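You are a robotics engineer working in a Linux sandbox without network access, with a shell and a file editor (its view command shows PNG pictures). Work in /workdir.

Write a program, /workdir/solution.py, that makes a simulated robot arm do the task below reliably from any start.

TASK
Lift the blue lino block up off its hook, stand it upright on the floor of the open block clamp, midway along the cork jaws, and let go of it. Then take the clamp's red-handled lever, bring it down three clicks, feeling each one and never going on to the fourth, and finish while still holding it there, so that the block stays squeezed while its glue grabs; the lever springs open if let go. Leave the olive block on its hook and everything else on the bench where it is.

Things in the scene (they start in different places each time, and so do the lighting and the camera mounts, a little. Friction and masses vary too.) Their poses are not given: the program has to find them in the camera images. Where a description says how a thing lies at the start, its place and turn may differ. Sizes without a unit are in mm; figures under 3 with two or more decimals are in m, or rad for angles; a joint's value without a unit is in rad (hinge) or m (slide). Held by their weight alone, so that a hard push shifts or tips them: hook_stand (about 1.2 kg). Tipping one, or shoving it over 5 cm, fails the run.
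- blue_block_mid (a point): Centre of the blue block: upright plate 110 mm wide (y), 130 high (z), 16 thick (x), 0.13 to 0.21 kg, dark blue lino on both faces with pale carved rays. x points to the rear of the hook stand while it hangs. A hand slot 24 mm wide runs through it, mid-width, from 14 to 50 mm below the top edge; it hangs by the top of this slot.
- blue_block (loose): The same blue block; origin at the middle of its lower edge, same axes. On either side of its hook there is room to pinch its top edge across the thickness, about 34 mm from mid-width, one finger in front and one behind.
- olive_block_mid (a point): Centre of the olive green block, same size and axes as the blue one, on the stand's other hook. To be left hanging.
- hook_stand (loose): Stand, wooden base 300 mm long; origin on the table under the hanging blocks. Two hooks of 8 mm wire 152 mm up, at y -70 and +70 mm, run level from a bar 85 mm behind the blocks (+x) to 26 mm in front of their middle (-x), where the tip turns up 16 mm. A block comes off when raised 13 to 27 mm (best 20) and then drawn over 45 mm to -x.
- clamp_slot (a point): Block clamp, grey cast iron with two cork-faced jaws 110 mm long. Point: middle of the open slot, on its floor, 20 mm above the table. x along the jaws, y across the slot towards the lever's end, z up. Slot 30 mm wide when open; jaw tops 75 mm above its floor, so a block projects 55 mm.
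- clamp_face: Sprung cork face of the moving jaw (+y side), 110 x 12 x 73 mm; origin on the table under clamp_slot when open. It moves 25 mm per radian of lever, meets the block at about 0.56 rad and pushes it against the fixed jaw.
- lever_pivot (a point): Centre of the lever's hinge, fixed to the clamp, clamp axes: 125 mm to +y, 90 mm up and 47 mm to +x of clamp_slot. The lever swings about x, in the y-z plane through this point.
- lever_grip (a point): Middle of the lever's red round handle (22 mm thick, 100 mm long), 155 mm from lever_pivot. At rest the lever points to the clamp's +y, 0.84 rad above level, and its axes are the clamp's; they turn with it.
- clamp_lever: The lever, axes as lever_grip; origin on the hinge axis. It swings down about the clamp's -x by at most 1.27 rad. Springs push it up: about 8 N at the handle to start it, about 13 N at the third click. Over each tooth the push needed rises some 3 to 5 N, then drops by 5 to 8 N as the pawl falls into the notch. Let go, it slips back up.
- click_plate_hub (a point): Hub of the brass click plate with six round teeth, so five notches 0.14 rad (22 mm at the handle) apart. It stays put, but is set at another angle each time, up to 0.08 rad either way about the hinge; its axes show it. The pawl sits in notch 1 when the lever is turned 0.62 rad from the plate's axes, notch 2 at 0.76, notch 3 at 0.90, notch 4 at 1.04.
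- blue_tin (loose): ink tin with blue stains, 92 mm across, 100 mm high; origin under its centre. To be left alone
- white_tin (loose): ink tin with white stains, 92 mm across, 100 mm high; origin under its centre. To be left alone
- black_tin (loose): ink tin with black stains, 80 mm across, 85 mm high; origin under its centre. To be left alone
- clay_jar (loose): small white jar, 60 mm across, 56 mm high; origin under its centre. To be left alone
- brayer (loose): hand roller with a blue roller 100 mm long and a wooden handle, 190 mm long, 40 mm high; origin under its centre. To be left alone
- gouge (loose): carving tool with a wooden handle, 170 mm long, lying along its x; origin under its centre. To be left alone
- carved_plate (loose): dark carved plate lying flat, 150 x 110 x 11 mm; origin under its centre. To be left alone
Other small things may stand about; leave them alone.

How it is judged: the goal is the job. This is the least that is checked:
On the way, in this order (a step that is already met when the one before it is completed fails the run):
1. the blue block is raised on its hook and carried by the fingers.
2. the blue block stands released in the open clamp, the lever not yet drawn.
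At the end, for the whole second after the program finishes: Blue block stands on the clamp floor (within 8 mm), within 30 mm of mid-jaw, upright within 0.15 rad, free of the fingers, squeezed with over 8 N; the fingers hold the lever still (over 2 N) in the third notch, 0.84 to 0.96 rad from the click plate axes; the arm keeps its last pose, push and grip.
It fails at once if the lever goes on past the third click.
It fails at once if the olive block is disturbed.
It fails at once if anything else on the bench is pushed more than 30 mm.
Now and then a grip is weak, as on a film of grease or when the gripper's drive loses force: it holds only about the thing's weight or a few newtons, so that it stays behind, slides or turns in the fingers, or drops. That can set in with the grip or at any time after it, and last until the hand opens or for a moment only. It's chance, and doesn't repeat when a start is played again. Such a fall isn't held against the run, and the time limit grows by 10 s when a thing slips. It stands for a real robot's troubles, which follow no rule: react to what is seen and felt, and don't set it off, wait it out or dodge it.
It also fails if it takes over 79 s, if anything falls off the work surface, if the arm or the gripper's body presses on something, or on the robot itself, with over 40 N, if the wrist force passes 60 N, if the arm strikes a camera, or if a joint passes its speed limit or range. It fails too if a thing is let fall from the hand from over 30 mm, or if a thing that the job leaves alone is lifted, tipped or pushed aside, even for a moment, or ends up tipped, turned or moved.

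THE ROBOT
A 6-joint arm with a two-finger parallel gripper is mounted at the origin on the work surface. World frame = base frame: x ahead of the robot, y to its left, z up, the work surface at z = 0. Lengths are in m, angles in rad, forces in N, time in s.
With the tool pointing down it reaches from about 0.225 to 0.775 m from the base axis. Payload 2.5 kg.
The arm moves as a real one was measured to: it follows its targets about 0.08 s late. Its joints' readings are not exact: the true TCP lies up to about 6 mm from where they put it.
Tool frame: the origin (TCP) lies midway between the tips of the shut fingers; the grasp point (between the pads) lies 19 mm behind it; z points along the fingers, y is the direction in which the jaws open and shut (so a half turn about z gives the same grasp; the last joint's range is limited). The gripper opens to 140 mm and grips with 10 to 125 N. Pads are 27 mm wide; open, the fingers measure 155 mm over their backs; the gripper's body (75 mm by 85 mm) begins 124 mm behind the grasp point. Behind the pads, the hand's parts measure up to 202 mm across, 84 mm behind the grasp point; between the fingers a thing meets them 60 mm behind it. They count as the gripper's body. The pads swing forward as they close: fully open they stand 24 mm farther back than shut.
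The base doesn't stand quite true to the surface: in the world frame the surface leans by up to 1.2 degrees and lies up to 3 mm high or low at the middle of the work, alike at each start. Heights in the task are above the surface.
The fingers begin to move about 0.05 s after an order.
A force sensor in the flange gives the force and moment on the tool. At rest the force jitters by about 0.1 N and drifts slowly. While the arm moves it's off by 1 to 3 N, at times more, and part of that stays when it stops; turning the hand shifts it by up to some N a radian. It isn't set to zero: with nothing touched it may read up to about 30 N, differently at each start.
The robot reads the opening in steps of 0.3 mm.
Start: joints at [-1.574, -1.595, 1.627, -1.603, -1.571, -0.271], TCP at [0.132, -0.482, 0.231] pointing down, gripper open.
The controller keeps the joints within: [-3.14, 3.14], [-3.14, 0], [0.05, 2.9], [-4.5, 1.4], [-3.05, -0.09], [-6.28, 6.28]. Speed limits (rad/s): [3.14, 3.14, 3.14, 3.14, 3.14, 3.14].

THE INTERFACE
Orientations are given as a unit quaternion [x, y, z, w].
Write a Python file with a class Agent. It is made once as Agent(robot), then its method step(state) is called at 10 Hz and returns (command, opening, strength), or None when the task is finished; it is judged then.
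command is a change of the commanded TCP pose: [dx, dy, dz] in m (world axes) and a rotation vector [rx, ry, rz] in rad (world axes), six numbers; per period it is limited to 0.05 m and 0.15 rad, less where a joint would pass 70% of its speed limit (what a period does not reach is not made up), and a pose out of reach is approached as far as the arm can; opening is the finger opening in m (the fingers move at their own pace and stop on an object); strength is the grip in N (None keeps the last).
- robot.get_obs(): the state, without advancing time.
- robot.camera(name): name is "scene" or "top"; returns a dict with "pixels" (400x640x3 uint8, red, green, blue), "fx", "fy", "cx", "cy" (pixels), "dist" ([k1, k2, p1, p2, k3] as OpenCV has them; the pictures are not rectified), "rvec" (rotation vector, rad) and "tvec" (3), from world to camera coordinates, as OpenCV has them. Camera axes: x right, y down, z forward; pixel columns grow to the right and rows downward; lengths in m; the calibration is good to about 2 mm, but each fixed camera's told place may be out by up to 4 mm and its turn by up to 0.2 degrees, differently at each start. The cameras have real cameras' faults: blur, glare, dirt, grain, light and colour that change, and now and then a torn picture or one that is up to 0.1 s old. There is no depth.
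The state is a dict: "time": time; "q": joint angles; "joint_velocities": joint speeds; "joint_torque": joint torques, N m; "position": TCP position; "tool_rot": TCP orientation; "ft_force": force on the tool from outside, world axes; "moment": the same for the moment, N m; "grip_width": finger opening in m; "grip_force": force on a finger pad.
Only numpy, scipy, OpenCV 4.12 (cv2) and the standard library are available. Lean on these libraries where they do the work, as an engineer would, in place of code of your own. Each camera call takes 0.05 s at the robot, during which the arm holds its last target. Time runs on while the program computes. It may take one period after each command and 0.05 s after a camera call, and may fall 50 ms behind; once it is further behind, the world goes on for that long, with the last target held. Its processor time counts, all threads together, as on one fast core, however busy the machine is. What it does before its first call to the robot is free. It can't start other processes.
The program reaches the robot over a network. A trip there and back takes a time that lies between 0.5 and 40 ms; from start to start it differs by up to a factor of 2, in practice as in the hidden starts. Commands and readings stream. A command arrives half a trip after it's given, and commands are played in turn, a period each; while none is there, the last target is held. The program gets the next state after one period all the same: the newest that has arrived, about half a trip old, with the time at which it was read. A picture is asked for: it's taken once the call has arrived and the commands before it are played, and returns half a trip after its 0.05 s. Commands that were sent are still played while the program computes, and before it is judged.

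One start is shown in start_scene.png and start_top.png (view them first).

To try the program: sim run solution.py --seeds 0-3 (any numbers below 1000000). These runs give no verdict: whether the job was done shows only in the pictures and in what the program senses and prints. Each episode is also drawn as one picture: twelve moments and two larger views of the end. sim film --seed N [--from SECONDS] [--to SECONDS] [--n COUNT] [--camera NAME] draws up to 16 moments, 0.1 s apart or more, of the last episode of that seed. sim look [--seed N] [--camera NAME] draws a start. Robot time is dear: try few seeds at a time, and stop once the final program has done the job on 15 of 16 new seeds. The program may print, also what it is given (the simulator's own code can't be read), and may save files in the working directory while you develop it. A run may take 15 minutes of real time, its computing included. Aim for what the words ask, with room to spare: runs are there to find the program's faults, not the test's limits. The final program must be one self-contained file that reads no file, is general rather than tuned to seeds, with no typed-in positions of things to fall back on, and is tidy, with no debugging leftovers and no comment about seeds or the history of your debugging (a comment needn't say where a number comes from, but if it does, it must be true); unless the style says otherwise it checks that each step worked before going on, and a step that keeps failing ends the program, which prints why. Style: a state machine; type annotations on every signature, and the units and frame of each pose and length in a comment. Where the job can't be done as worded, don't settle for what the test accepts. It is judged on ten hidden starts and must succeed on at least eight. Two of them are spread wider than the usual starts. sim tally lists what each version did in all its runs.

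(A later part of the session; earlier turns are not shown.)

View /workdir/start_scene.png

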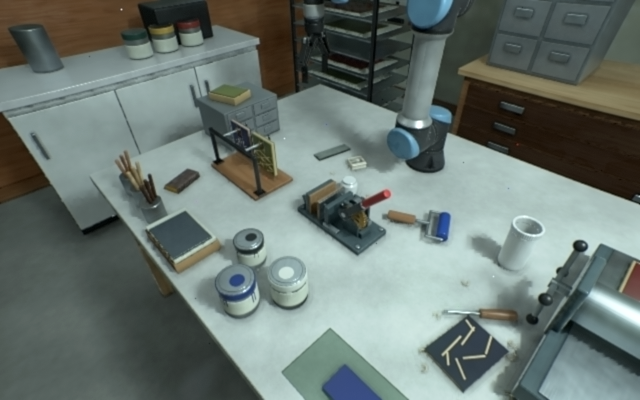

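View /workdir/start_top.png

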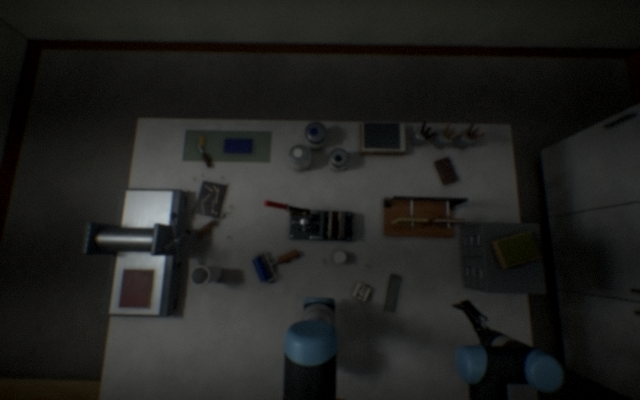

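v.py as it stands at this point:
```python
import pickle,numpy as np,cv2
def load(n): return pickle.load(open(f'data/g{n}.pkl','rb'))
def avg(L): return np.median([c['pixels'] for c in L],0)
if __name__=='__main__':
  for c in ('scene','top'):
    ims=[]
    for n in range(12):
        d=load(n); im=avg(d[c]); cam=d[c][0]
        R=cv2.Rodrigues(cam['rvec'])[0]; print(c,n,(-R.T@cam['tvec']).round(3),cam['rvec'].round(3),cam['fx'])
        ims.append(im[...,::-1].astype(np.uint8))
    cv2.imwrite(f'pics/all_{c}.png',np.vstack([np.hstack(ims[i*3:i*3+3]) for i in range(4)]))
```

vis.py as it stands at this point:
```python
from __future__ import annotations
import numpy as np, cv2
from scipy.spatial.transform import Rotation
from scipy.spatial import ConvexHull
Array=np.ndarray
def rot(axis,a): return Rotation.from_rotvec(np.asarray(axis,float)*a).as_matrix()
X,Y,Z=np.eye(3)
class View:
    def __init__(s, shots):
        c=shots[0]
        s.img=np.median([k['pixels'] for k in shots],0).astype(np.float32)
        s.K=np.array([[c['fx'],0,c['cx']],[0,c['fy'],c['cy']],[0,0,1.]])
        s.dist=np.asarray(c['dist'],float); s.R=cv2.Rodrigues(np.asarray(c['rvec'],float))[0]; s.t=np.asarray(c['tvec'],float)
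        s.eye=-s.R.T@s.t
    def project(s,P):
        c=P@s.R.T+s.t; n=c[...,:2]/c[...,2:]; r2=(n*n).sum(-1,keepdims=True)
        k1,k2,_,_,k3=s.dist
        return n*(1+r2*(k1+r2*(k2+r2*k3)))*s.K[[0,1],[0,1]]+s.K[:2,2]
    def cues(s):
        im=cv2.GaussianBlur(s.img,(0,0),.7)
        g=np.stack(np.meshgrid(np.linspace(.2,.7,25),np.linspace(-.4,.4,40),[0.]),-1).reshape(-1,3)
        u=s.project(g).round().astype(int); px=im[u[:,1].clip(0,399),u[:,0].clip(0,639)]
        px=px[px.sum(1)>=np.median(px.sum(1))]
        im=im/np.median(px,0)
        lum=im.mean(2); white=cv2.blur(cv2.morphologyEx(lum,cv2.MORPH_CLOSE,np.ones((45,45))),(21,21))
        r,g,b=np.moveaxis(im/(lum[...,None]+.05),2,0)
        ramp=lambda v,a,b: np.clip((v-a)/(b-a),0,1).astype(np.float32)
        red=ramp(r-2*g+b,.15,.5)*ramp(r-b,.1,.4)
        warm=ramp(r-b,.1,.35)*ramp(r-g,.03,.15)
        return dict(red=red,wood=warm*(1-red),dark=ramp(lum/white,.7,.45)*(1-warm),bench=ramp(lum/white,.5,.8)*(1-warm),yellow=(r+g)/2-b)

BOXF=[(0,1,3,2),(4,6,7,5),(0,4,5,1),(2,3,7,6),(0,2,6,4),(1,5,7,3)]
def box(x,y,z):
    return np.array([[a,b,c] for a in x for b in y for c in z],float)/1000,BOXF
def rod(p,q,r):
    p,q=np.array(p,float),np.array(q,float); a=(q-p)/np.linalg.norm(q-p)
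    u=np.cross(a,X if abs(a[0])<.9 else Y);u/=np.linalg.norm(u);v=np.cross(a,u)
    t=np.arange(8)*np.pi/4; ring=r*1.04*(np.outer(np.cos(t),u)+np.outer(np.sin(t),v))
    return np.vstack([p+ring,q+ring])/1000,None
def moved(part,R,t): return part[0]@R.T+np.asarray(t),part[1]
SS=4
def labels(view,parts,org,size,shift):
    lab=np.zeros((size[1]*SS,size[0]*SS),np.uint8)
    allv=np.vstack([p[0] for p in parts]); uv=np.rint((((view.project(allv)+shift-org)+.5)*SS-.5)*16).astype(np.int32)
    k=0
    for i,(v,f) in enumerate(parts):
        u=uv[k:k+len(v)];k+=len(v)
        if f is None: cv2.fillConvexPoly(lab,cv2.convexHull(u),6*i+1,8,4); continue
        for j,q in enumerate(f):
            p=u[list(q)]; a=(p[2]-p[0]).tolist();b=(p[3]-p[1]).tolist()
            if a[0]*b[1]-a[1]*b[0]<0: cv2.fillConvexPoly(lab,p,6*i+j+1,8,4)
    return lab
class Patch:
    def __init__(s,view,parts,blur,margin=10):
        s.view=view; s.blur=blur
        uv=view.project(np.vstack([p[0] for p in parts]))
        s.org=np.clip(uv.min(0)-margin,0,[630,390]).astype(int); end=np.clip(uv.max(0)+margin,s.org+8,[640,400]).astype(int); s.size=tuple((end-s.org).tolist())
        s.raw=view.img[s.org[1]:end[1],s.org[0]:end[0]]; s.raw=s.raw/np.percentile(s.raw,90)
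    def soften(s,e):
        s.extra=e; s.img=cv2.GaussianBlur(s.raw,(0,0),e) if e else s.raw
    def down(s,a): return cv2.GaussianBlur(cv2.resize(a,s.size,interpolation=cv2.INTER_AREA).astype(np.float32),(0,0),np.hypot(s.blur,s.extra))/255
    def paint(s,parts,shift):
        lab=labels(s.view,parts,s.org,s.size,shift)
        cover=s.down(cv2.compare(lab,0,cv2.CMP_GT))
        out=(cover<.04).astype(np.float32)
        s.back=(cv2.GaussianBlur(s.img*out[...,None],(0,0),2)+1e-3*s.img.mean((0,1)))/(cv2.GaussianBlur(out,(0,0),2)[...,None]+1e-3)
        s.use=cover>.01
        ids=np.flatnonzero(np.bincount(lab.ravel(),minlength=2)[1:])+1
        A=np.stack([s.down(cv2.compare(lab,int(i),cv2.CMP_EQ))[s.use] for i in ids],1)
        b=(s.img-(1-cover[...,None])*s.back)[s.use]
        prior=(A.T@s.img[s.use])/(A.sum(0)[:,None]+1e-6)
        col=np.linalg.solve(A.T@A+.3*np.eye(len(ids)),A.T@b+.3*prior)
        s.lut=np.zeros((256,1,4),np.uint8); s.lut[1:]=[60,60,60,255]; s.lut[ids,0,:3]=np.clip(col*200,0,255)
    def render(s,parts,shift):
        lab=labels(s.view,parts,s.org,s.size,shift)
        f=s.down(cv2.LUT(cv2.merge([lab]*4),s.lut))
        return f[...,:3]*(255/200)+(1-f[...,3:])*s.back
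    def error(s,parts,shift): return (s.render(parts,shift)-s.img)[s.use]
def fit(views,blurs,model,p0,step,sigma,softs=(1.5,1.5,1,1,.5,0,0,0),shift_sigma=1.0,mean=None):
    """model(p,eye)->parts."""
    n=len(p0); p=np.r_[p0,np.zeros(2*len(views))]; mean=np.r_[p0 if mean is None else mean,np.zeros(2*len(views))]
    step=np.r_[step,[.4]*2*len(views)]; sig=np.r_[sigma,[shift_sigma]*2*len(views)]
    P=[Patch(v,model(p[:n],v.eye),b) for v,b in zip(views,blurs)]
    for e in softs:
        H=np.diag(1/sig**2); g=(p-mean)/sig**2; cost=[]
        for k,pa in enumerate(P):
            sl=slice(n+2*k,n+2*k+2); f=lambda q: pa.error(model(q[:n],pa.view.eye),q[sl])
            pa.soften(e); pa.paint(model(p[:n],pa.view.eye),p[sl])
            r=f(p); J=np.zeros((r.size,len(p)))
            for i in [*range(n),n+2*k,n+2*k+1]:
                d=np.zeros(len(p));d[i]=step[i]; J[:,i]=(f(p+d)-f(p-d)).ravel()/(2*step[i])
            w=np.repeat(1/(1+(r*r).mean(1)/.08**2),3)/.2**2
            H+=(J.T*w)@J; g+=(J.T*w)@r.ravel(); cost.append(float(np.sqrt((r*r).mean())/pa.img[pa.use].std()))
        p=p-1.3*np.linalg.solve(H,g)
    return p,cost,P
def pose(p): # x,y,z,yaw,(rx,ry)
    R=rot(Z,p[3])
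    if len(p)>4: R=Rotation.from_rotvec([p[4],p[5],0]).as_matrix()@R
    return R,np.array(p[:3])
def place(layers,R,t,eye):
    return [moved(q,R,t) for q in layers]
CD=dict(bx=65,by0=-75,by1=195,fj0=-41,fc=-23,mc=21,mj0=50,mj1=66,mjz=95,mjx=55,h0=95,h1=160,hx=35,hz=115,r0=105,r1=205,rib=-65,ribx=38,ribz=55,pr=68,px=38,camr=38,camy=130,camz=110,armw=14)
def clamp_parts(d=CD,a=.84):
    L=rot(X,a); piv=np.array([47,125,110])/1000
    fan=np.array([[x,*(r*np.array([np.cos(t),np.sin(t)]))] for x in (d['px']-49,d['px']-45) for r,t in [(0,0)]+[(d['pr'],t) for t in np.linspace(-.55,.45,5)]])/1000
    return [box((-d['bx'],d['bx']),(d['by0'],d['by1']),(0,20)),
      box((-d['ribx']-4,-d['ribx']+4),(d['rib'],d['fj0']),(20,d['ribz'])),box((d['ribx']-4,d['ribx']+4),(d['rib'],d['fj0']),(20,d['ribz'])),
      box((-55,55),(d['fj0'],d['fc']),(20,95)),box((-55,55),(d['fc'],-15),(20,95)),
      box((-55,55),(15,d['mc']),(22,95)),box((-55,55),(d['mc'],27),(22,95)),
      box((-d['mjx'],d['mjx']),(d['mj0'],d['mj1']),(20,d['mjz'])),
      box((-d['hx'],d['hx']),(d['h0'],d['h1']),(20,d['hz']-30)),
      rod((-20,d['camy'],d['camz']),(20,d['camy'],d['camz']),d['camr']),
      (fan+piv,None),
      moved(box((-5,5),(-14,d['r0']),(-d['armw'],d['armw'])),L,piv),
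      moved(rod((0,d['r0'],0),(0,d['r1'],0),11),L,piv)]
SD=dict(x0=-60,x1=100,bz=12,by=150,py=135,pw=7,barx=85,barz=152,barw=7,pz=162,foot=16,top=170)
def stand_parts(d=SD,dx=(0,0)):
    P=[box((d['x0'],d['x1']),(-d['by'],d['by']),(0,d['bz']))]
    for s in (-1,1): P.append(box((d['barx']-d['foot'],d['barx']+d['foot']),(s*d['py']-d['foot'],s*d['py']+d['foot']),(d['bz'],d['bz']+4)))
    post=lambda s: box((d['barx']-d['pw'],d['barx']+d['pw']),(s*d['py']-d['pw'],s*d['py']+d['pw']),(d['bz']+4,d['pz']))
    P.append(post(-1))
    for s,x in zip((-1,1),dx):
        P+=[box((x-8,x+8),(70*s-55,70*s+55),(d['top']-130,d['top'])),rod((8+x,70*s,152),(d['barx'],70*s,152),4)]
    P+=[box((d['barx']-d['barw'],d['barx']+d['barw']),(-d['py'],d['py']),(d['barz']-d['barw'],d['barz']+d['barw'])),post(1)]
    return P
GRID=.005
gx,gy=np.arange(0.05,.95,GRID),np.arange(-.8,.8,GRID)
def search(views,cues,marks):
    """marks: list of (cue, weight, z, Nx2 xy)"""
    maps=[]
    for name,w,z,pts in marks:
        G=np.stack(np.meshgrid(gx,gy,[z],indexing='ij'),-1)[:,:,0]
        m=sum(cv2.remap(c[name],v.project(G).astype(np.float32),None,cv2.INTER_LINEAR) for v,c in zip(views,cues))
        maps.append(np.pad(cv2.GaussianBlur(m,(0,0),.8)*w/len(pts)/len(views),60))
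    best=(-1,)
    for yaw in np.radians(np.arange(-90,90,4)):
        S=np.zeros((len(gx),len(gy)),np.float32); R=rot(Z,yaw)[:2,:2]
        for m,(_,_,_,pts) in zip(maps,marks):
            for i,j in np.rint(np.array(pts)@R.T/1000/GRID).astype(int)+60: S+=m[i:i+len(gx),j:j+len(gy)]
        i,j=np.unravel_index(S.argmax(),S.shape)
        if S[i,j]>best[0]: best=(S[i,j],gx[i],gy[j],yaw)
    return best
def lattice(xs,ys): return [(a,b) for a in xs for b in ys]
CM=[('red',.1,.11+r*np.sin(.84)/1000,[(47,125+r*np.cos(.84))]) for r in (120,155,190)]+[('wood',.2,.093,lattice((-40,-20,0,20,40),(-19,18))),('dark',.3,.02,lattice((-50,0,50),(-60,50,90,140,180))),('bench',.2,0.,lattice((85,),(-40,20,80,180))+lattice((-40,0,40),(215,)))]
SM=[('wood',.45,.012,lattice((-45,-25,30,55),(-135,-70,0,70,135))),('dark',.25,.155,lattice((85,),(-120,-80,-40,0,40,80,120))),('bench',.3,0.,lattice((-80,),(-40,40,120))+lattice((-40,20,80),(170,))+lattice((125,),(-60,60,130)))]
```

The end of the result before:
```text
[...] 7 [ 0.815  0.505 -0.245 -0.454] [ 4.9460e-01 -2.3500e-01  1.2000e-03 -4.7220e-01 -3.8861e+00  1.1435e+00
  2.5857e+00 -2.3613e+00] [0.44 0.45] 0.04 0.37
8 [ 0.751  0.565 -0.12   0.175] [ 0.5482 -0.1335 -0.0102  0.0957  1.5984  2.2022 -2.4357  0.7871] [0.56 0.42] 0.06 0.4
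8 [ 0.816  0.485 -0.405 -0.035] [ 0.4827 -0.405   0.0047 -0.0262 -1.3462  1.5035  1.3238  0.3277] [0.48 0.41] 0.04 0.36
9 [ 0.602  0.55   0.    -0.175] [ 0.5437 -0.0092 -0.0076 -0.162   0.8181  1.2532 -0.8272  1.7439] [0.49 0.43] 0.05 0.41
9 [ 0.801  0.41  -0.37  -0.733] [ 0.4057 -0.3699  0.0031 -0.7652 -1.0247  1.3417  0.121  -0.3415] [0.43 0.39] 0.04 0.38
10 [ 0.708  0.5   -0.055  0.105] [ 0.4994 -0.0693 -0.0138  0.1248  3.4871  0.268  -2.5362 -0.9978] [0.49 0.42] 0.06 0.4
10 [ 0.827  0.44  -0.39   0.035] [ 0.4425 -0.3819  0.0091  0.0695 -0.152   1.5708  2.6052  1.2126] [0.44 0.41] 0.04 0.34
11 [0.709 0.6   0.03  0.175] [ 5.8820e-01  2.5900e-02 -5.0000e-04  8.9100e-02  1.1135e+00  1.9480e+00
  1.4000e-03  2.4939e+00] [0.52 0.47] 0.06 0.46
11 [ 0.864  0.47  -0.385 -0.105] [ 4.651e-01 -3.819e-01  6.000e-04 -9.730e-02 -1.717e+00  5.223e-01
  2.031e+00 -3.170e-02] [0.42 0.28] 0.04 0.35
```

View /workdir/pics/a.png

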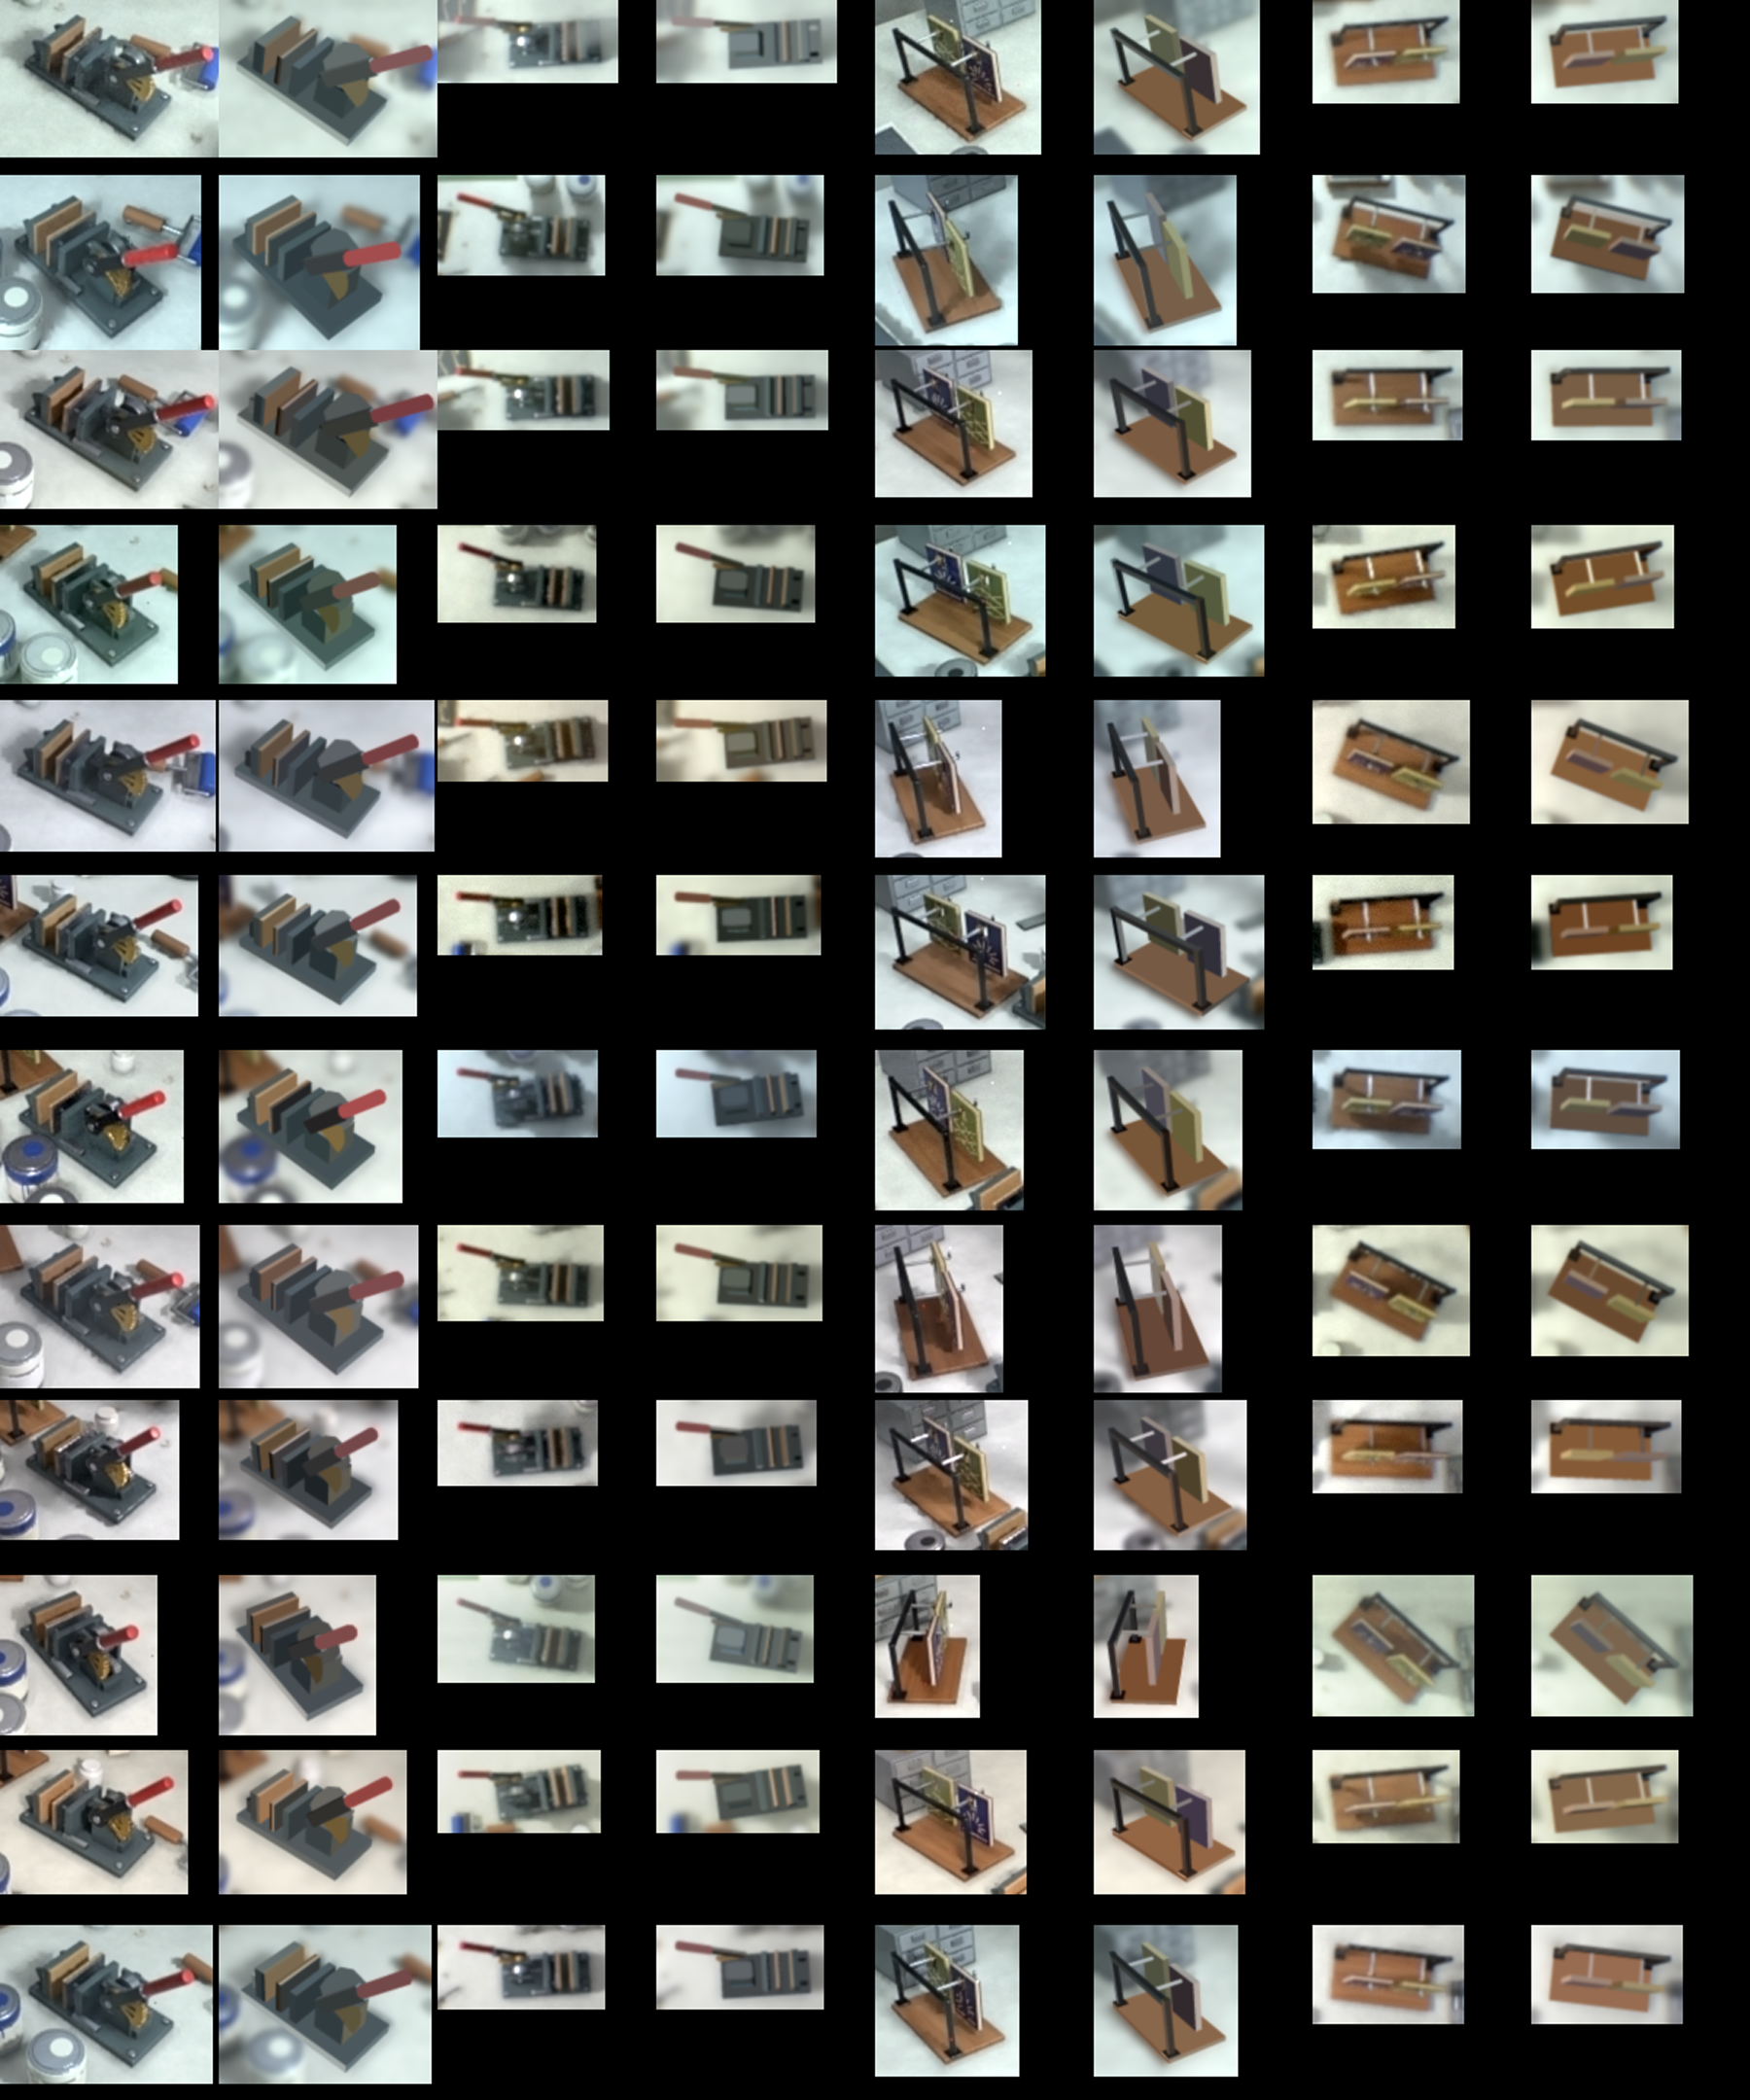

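```bash
cd /workdir; cat > bundle.py <<'E'
from vis import *; from v import load; import sys,pickle,vis
which=int(sys.argv[1]); D=dict((CD,SD)[which]); 
if which==0: D.update(bx=58,a=840)
f0=(lambda d:clamp_parts(d,d['a']/1000)) if which==0 else stand_parts
D.update(z0=0,rx=0,ry=0); keys=list(D); th=np.array([D[k] for k in keys],float); th0=th.copy()
sg=np.array([3 if k in('barx','barz') else 10 for k in keys],float)
Vs=[[View(load(n)[c]) for c in ('scene','top')] for n in range(12)]
ps=[]
for V in Vs:
    b=search(V,[v.cues() for v in V],(CM,SM)[which]); ps.append(np.r_[b[1:],0,0,0,0])
ps=np.array(ps); m=len(th)
def model(th,p):
    d=dict(zip(keys,th)); return place(f0(d),*pose([p[0],p[1],d['z0']/1000,p[2],d['rx']/1000,d['ry']/1000]),0)
for it,e in enumerate([1.5,1.5,1,1,1,.5,.5,.5,0,0,0,0,0,0,0,0,0,0,0,0]):
    N=m+7*12; H=np.zeros((N,N)); g=np.zeros(N); H[:m,:m]=np.diag(1/sg**2); g[:m]=(th-th0)/sg**2; cs=[]
    if it<3: H[:m,:m]*=1e4
    for n,V in enumerate(Vs):
        o=m+7*n
        for j in range(3,7): H[o+j,o+j]+=30; g[o+j]+=30*ps[n,j]
        for k,v in enumerate(V):
            p=ps[n]; pa=Patch(v,model(th,p),(.6,.9)[k]); pa.soften(e); sl=slice(3+2*k,5+2*k); pa.paint(model(th,p),p[sl])
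            f=lambda q: pa.error(model(q[:m],q[m:]),q[m:][sl]); q=np.r_[th,p]; st=np.r_[[8 if k_ in('rx','ry','a') else 1.2 for k_ in keys],.0012,.0012,.01,[.4]*4]
            r=f(q); J=np.zeros((r.size,m+7))
            for i in list(range(m+3))+[m+3+2*k,m+4+2*k]:
                d=np.zeros(m+7);d[i]=st[i]; J[:,i]=(f(q+d)-f(q-d)).ravel()/(2*st[i])
            w=np.repeat(1/(1+(r*r).mean(1)/.08**2),3)/.2**2; ix=np.r_[:m,o:o+7]
            H[np.ix_(ix,ix)]+=(J.T*w)@J; g[ix]+=(J.T*w)@r.ravel(); cs.append(np.sqrt((r*r).mean())/pa.img[pa.use].std())
    d=-1.4*np.linalg.solve(H,g); th+=d[:m]; ps+=d[m:].reshape(12,7)
    if it%4==3: print(it,np.mean(cs[::2]).round(3),np.mean(cs[1::2]).round(3),dict(zip(keys,th.round(1).tolist())),flush=True)
np.set_printoptions(suppress=True); print(ps.round(3)); print(ps.mean(0),ps.std(0))
pickle.dump((dict(zip(keys,th)),ps),open(f'data/b{which}.pkl','wb'))
ims=[]
for n in (5,10,9):
    row=[]
    for k,v in enumerate(Vs[n]):
        p=ps[n]; M=model(th,p); pa=Patch(v,M,(.6,.9)[k]); pa.soften(0); sl=slice(3+2*k,5+2*k); pa.paint(M,p[sl])
        for im in (pa.img,pa.render(M,p[sl])):
            c=np.zeros((120,140-30*k,3),np.uint8); h=np.clip(im*230,0,255)[:120,:140-30*k,::-1]; c[:h.shape[0],:h.shape[1]]=h; row.append(c)
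    ims.append(np.hstack(row))
cv2.imwrite(f'pics/b{which}.png',cv2.resize(np.vstack(ims),None,fx=3.8,fy=3.8,interpolation=cv2.INTER_CUBIC))
E
export OMP_NUM_THREADS=1; python3 bundle.py 0 > o0 & python3 bundle.py 1 > o1; wait; cat o0 o1
```

View /workdir/pics/b0.png

View /workdir/pics/b1.png

```text
3 0.412 0.366 {'bx': 60.9, 'by0': -76.4, 'by1': 195.0, 'fj0': -38.9, 'fc': -23.0, 'mc': 22.1, 'mj0': 50.5, 'mj1': 67.6, 'mjz': 94.8, 'mjx': 53.3, 'h0': 89.9, 'h1': 159.0, 'hx': 31.4, 'hz': 115.1, 'r0': 103.9, 'r1': 199.9, 'rib': -66.0, 'ribx': 37.5, 'ribz': 60.4, 'pr': 69.8, 'px': 36.7, 'camr': 34.1, 'camy': 131.2, 'camz': 109.5, 'armw': 15.8, 'a': 841.4, 'z0': -5.1, 'rx': 3.3, 'ry': 8.9}
7 0.44 0.407 {'bx': 62.4, 'by0': -76.7, 'by1': 194.2, 'fj0': -37.0, 'fc': -21.1, 'mc': 21.0, 'mj0': 49.7, 'mj1': 65.8, 'mjz': 94.5, 'mjx': 52.5, 'h0': 79.2, 'h1': 156.0, 'hx': 28.5, 'hz': 109.2, 'r0': 101.3, 'r1': 195.8, 'rib': -69.5, 'ribx': 34.6, 'ribz': 63.2, 'pr': 69.2, 'px': 35.9, 'camr': 30.7, 'camy': 131.3, 'camz': 107.3, 'armw': 15.5, 'a': 835.2, 'z0': -7.5, 'rx': 12.1, 'ry': 20.6}
11 0.47 0.426 {'bx': 62.5, 'by0': -76.7, 'by1': 193.4, 'fj0': -37.9, 'fc': -21.3, 'mc': 19.6, 'mj0': 48.5, 'mj1': 63.4, 'mjz': 93.8, 'mjx': 53.2, 'h0': 70.6, 'h1': 153.8, 'hx': 28.5, 'hz': 108.0, 'r0': 100.7, 'r1': 195.2, 'rib': -71.2, 'ribx': 33.6, 'ribz': 62.5, 'pr': 68.2, 'px': 35.7, 'camr': 29.0, 'camy': 131.3, 'camz': 107.4, 'armw': 14.1, 'a': 838.4, 'z0': -7.7, 'rx': 12.2, 'ry': 23.5}
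15 0.466 0.422 {'bx': 62.5, 'by0': -76.9, 'by1': 193.1, 'fj0': -38.3, 'fc': -21.4, 'mc': 19.4, 'mj0': 48.0, 'mj1': 62.2, 'mjz': 93.4, 'mjx': 53.6, 'h0': 66.9, 'h1': 152.8, 'hx': 28.8, 'hz': 108.5, 'r0': 100.1, 'r1': 194.8, 'rib': -71.6, 'ribx': 33.3, 'ribz': 62.6, 'pr': 67.8, 'px': 35.6, 'camr': 27.1, 'camy': 132.5, 'camz': 109.1, 'armw': 13.3, 'a': 839.2, 'z0': -7.6, 'rx': 12.0, 'ry': 23.8}
19 0.464 0.417 {'bx': 62.5, 'by0': -77.1, 'by1': 193.2, 'fj0': -38.3, 'fc': -21.5, 'mc': 19.6, 'mj0': 48.0, 'mj1': 62.0, 'mjz': 93.5, 'mjx': 53.5, 'h0': 66.0, 'h1': 152.5, 'hx': 29.2, 'hz': 109.1, 'r0': 100.2, 'r1': 194.9, 'rib': -71.7, 'ribx': 33.1, 'ribz': 62.9, 'pr': 67.7, 'px': 35.6, 'camr': 24.9, 'camy': 134.6, 'camz': 111.4, 'armw': 13.0, 'a': 839.9, 'z0': -8.0, 'rx': 11.8, 'ry': 24.5}
[[ 0.454  0.128  0.052  0.817 -1.189 -0.572 -1.418]
 [ 0.566  0.095 -0.092 -0.801  0.217 -0.828  0.76 ]
 [ 0.468  0.116  0.053  0.14   0.247  0.132 -0.451]
 [ 0.566  0.005 -0.051  0.88   0.174  0.297 -0.604]
 [ 0.484  0.086  0.141 -0.079 -0.281  0.14  -0.409]
 [ 0.465 -0.013  0.083  0.119  0.241 -0.039  0.221]
 [ 0.596 -0.071  0.113 -0.227  0.038 -0.143  0.375]
 [ 0.515  0.042 -0.021  0.037 -0.122  0.26  -0.387]
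 [ 0.54  -0.12   0.091 -0.27   0.385 -0.001  0.427]
 [ 0.537 -0.003 -0.149 -0.347  0.205  0.01   0.467]
 [ 0.498 -0.054  0.141  0.551 -0.363  0.193 -0.862]
 [ 0.574  0.03   0.087  0.079  0.496  0.344 -0.032]]
[ 0.52191557  0.02002437  0.03726146  0.07481848  0.00394314 -0.01708828
 -0.15947534] [0.04609632 0.07457857 0.0902186  0.46648913 0.43510584 0.33901355
 0.61262189]
3 0.336 0.308 {'x0': -57.3, 'x1': 107.7, 'bz': 11.3, 'by': 150.7, 'py': 136.6, 'pw': 5.9, 'barx': 85.3, 'barz': 151.8, 'barw': 6.6, 'pz': 163.2, 'foot': 17.3, 'top': 169.6, 'z0': -2.5, 'rx': -1.6, 'ry': 8.6}
7 0.342 0.328 {'x0': -54.5, 'x1': 114.9, 'bz': 11.0, 'by': 150.0, 'py': 137.7, 'pw': 4.9, 'barx': 85.9, 'barz': 150.2, 'barw': 5.9, 'pz': 165.5, 'foot': 17.0, 'top': 169.5, 'z0': -2.7, 'rx': -3.3, 'ry': 19.4}
11 0.376 0.345 {'x0': -54.0, 'x1': 115.2, 'bz': 11.9, 'by': 149.4, 'py': 137.8, 'pw': 4.8, 'barx': 85.9, 'barz': 150.0, 'barw': 5.9, 'pz': 166.1, 'foot': 16.8, 'top': 169.6, 'z0': -2.6, 'rx': -1.7, 'ry': 18.4}
15 0.375 0.345 {'x0': -53.6, 'x1': 115.2, 'bz': 12.5, 'by': 149.1, 'py': 137.7, 'pw': 4.8, 'barx': 85.9, 'barz': 150.1, 'barw': 5.9, 'pz': 166.7, 'foot': 16.6, 'top': 169.7, 'z0': -2.0, 'rx': -1.2, 'ry': 18.8}
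19 0.375 0.345 {'x0': -53.7, 'x1': 115.0, 'bz': 12.7, 'by': 149.0, 'py': 137.8, 'pw': 4.8, 'barx': 85.8, 'barz': 150.2, 'barw': 5.9, 'pz': 166.6, 'foot': 16.5, 'top': 169.8, 'z0': -2.1, 'rx': -1.1, 'ry': 18.2}
[[ 0.601 -0.39   0.079  0.676 -0.705  0.132 -0.732]
 [ 0.599 -0.329 -0.279 -0.525  0.77  -0.29   1.186]
 [ 0.492 -0.41   0.032  0.229  0.105  0.455  0.21 ]
 [ 0.558 -0.335  0.169  0.878  0.821  0.895 -0.496]
 [ 0.501 -0.329 -0.377 -0.225  0.188  0.103  0.463]
 [ 0.501 -0.272  0.097 -0.057  0.266  0.041  0.298]
 [ 0.537 -0.351 -0.091 -0.388  0.01  -0.123  0.727]
 [ 0.5   -0.245 -0.469  0.353  0.159  0.163 -0.383]
 [ 0.481 -0.413 -0.021 -0.153  0.339 -0.093  0.411]
 [ 0.406 -0.37  -0.775 -0.348 -0.032 -0.111  0.288]
 [ 0.433 -0.394  0.07   0.649  0.13   0.328 -0.459]
 [ 0.463 -0.391 -0.099  0.049  0.454  0.205  0.095]]
[ 0.50614557 -0.35237308 -0.13883301  0.09483984  0.20873     0.14202079
  0.13393572] [0.05742458 0.05124923 0.27064507 0.4421203  0.37897114 0.30164752
 0.53758799]
```

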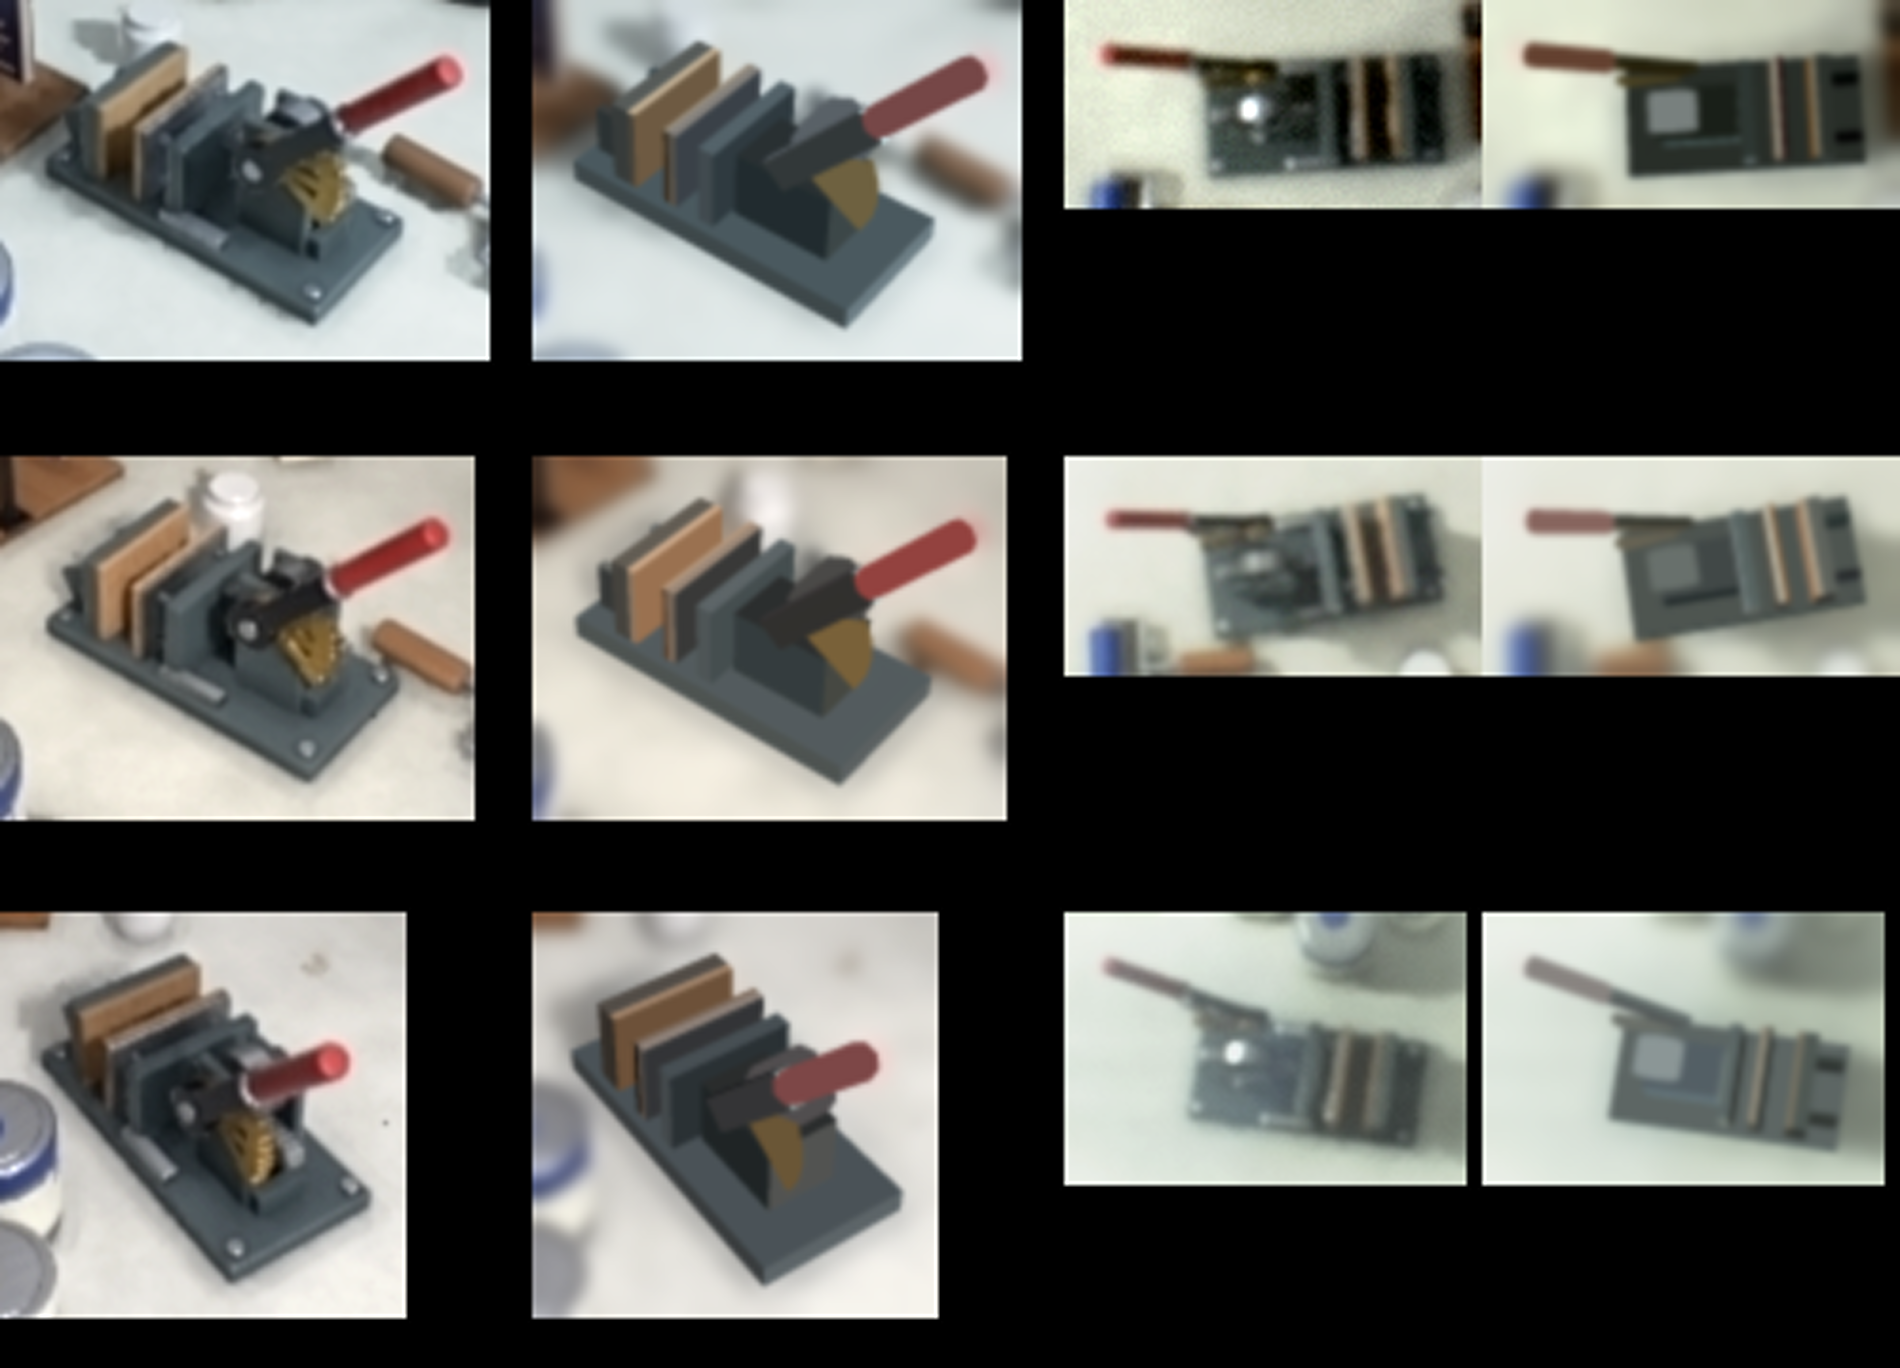

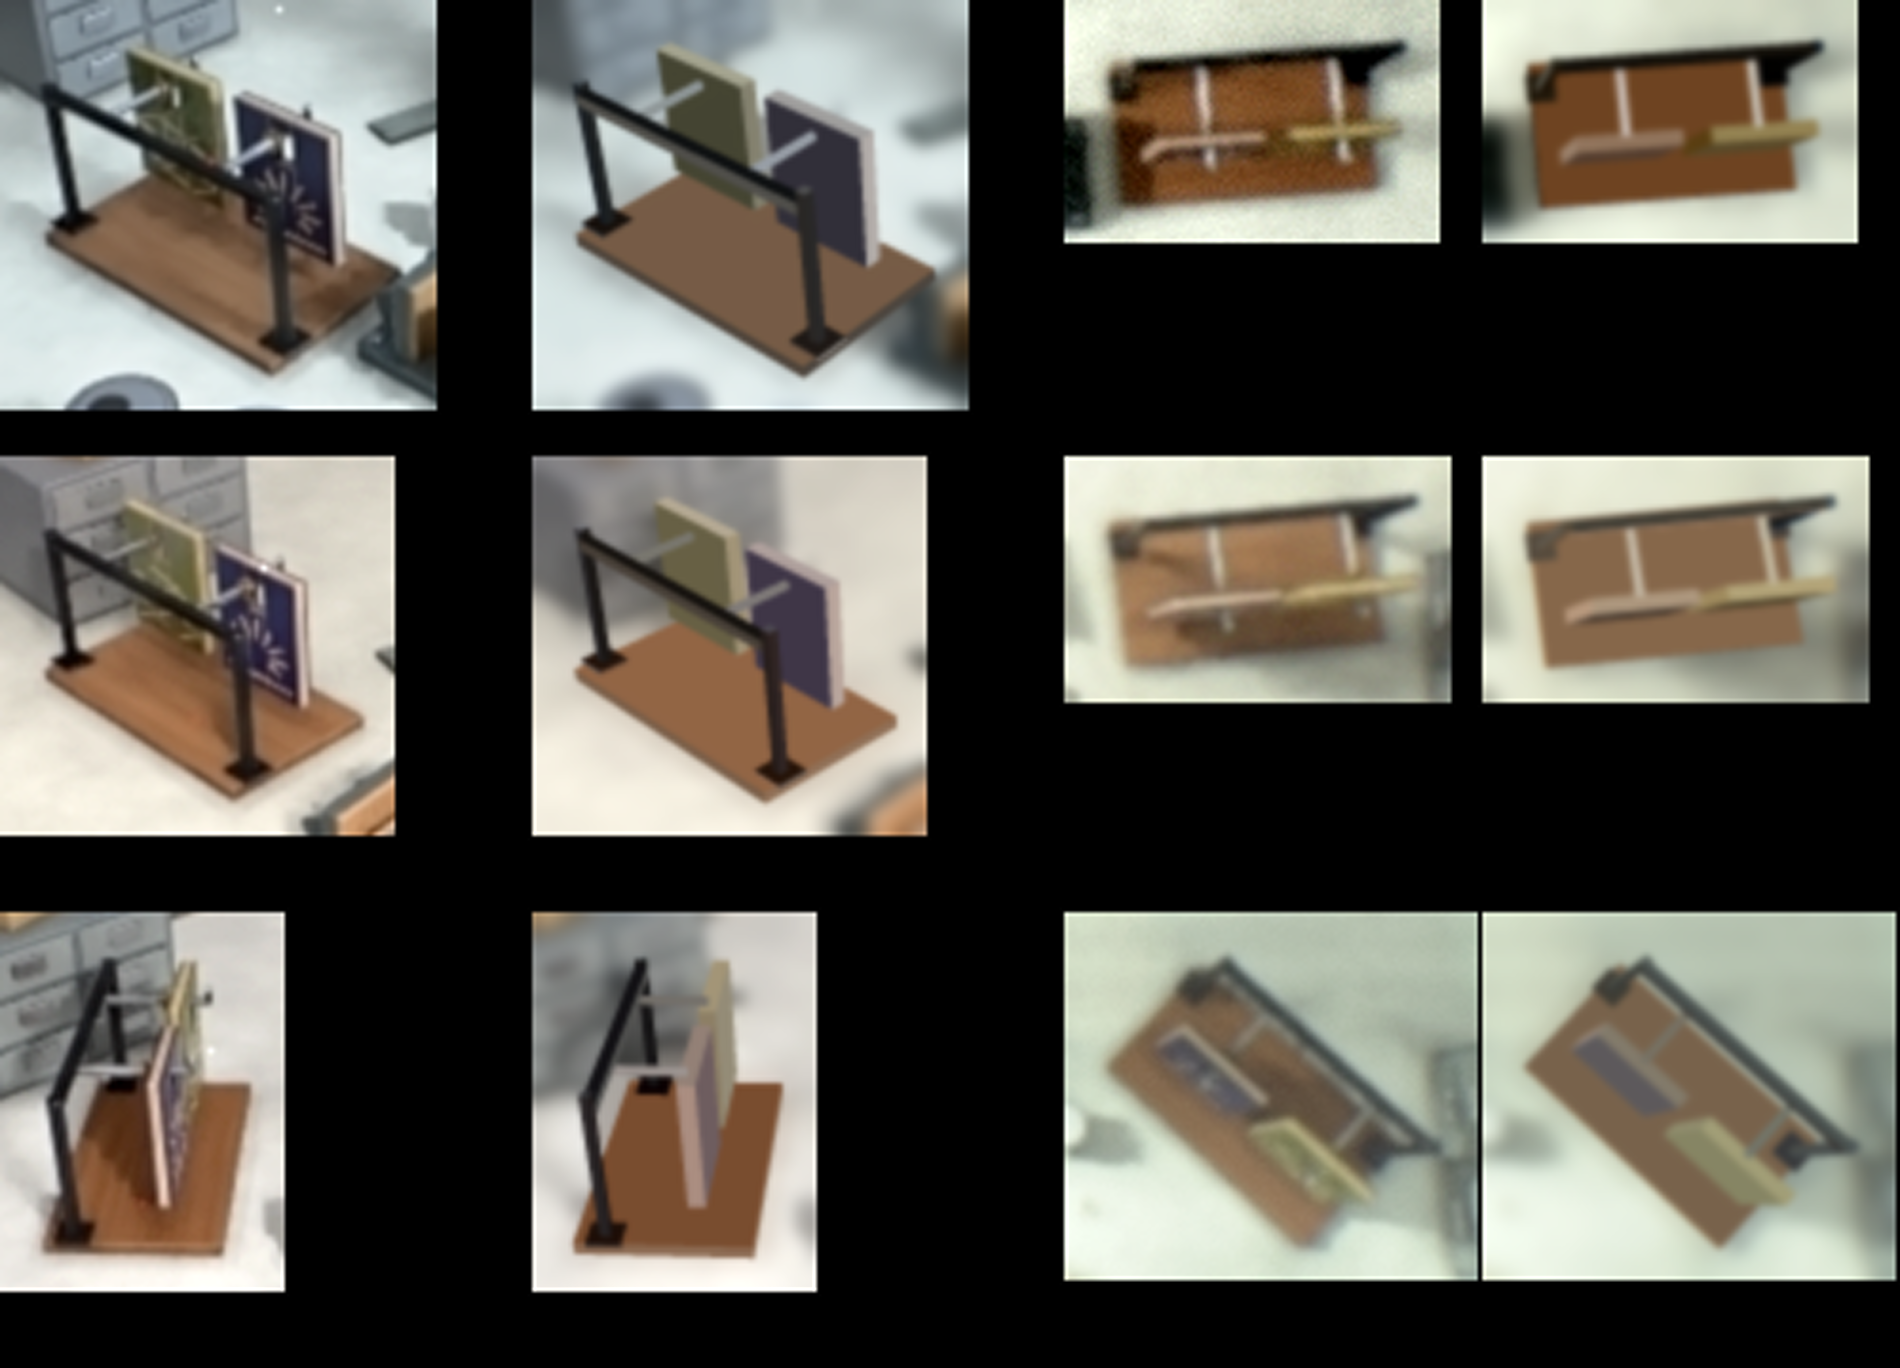

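```bash
cd /workdir; python3 - <<'E'
s=open('vis.py').read()
s=s.replace("s.raw=s.raw/np.percentile(s.raw,90)","s.raw=(s.raw/np.percentile(s.raw,90))**GAM")
s=s.replace("SS=4\n","SS=4\nimport os;GAM=float(os.environ.get('GAM',2))\n")
s=s.replace("""s.lut=np.zeros((256,1,4),np.uint8); s.lut[1:]=[60,60,60,255]; s.lut[ids,0,:3]=np.clip(col*200,0,255)""","""s.lut=np.zeros((256,1,4),np.float32); s.lut[1:]=[25,25,25,255]; s.lut[ids,0,:3]=np.clip(col*200,0,300)""")
s=s.replace("return (s.render(parts,shift)-s.img)[s.use]","return (s.render(parts,shift)[s.use]+.01)**(1/GAM)-(s.img[s.use]+.01)**(1/GAM)")
s=s.replace("moved(rod((0,d['r0'],0),(0,d['r1'],0),11),L,piv)]","moved(rod((0,d['r0']-5,0),(0,d['r0'],0),d['rr']),L,piv),moved(rod((0,d['r0'],0),(0,d['r1'],0),d['rr']),L,piv),moved(rod((0,d['r1']-d['cap'],0),(0,d['r1']+d['cap'],0),d['capr']),L,piv)]")
s=s.replace("CD=dict(bx=65,by0=-75,by1=195,fj0=-41,fc=-23,mc=21,mj0=50,mj1=66,mjz=95,mjx=55,h0=95,h1=160,hx=35,hz=115,r0=105,r1=205,rib=-65,ribx=38,ribz=55,pr=68,px=38,camr=38,camy=130,camz=110,armw=14)",
"CD=dict(bx=62,by0=-77,by1=193,fj0=-38,fc=-21,mc=20,mj0=48,mj1=62,mjz=94,mjx=54,h0=100,h1=153,hx=29,hz=109,r0=105,r1=202,rr=11,cap=3,capr=11,rib=-65,ribx=34,ribz=55,pr=68,px=36,camr=27,camy=133,camz=110,armw=13)")
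s=s.replace("SD=dict(x0=-60,x1=100,bz=12,by=150,py=135,pw=7,barx=85,barz=152,barw=7,pz=162,foot=16,top=170)","SD=dict(x0=-54,x1=115,bz=12,by=150,py=138,pw=5,barx=85,barz=152,barw=6,pz=166,foot=16,top=170,core=5.5)")
s=s.replace("P+=[box((x-8,x+8),(70*s-55,70*s+55),(d['top']-130,d['top'])),","P+=[*[box(xx,(70*s-55,70*s+55),(d['top']-130,d['top'])) for xx in ((x-8,x-d['core']),(x-d['core'],x+d['core']),(x+d['core'],x+8))],")
open('vis.py','w').write(s)
s=open('bundle.py').read()
s=s.replace("bx=58,a=840","a=840").replace("np.clip(im*230","np.clip(im**(1/GAM)*230").replace("/pa.img[pa.use].std()","")
s=s.replace("pics/b{which}","pics/b{which}_{int(GAM)}").replace("data/b{which}","data/b{which}_{int(GAM)}")
open('bundle.py','w').write(s)
E
export OMP_NUM_THREADS=1; for g in 1 2; do for w in 0 1; do GAM=$g python3 bundle.py $w > o$w$g & done; done; wait; for f in o01 o02 o11 o12; do echo $f; grep '^19' $f; tail -3 $f; done
```

```text
o01
19 0.078 0.084 {'bx': 62.5, 'by0': -77.3, 'by1': 193.2, 'fj0': -38.8, 'fc': -21.3, 'mc': 19.8, 'mj0': 48.2, 'mj1': 62.0, 'mjz': 93.7, 'mjx': 53.6, 'h0': 65.2, 'h1': 152.1, 'hx': 29.7, 'hz': 111.1, 'r0': 104.6, 'r1': 201.2, 'rr': 9.3, 'cap': 0.9, 'capr': 9.9, 'rib': -71.8, 'ribx': 32.9, 'ribz': 63.9, 'pr': 68.2, 'px': 35.3, 'camr': 20.8, 'camy': 137.7, 'camz': 114.8, 'armw': 12.2, 'a': 828.6, 'z0': -7.8, 'rx': 18.5, 'ry': 22.5}
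[ 0.52232621  0.02075669  0.03488874  0.09229406  0.03982991  0.10103972
 -0.07225876] [0.0461265  0.07425178 0.08992245 0.4033949  0.38448009 0.39469114
 0.7026909 ]
o02
19 0.076 0.081 {'bx': 63.4, 'by0': -79.1, 'by1': 193.7, 'fj0': -39.2, 'fc': -21.4, 'mc': 21.6, 'mj0': 48.5, 'mj1': 62.0, 'mjz': 94.0, 'mjx': 54.2, 'h0': 64.4, 'h1': 152.7, 'hx': 29.9, 'hz': 116.4, 'r0': 105.6, 'r1': 201.2, 'rr': 10.0, 'cap': 0.5, 'capr': 9.9, 'rib': -72.5, 'ribx': 32.8, 'ribz': 67.6, 'pr': 68.6, 'px': 35.1, 'camr': 12.6, 'camy': 134.0, 'camz': 124.6, 'armw': 14.3, 'a': 824.8, 'z0': -7.3, 'rx': 20.0, 'ry': 21.4}
[ 0.5226118   0.02099495  0.03409116  0.09775609  0.07412402  0.05766058
 -0.05256391] [0.04618338 0.07432336 0.08985928 0.41398672 0.38254041 0.34548488
 0.70926328]
o11
19 0.073 0.066 {'x0': -54.7, 'x1': 114.3, 'bz': 12.8, 'by': 149.4, 'py': 137.8, 'pw': 4.8, 'barx': 85.2, 'barz': 150.6, 'barw': 6.2, 'pz': 167.3, 'foot': 16.7, 'top': 168.7, 'core': 4.9, 'z0': -3.6, 'rx': 0.5, 'ry': 18.1}
[ 0.50642215 -0.35357903 -0.13965747  0.02540532  0.08780321 -0.01650269
  0.08911113] [0.0570967  0.05118473 0.27038427 0.45869874 0.36415238 0.31653001
 0.57331   ]
o12
19 0.076 0.062 {'x0': -53.6, 'x1': 117.4, 'bz': 12.9, 'by': 150.4, 'py': 137.7, 'pw': 5.9, 'barx': 87.7, 'barz': 149.9, 'barw': 7.7, 'pz': 169.6, 'foot': 18.7, 'top': 167.5, 'core': 2.9, 'z0': -4.7, 'rx': -1.0, 'ry': 18.8}
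[ 0.50383418 -0.35407557 -0.13934068 -0.07329324 -0.01030577 -0.11423539
  0.0700218 ] [0.05745369 0.0517552  0.2702977  0.45268665 0.3507601  0.34624896
 0.51988884]
```

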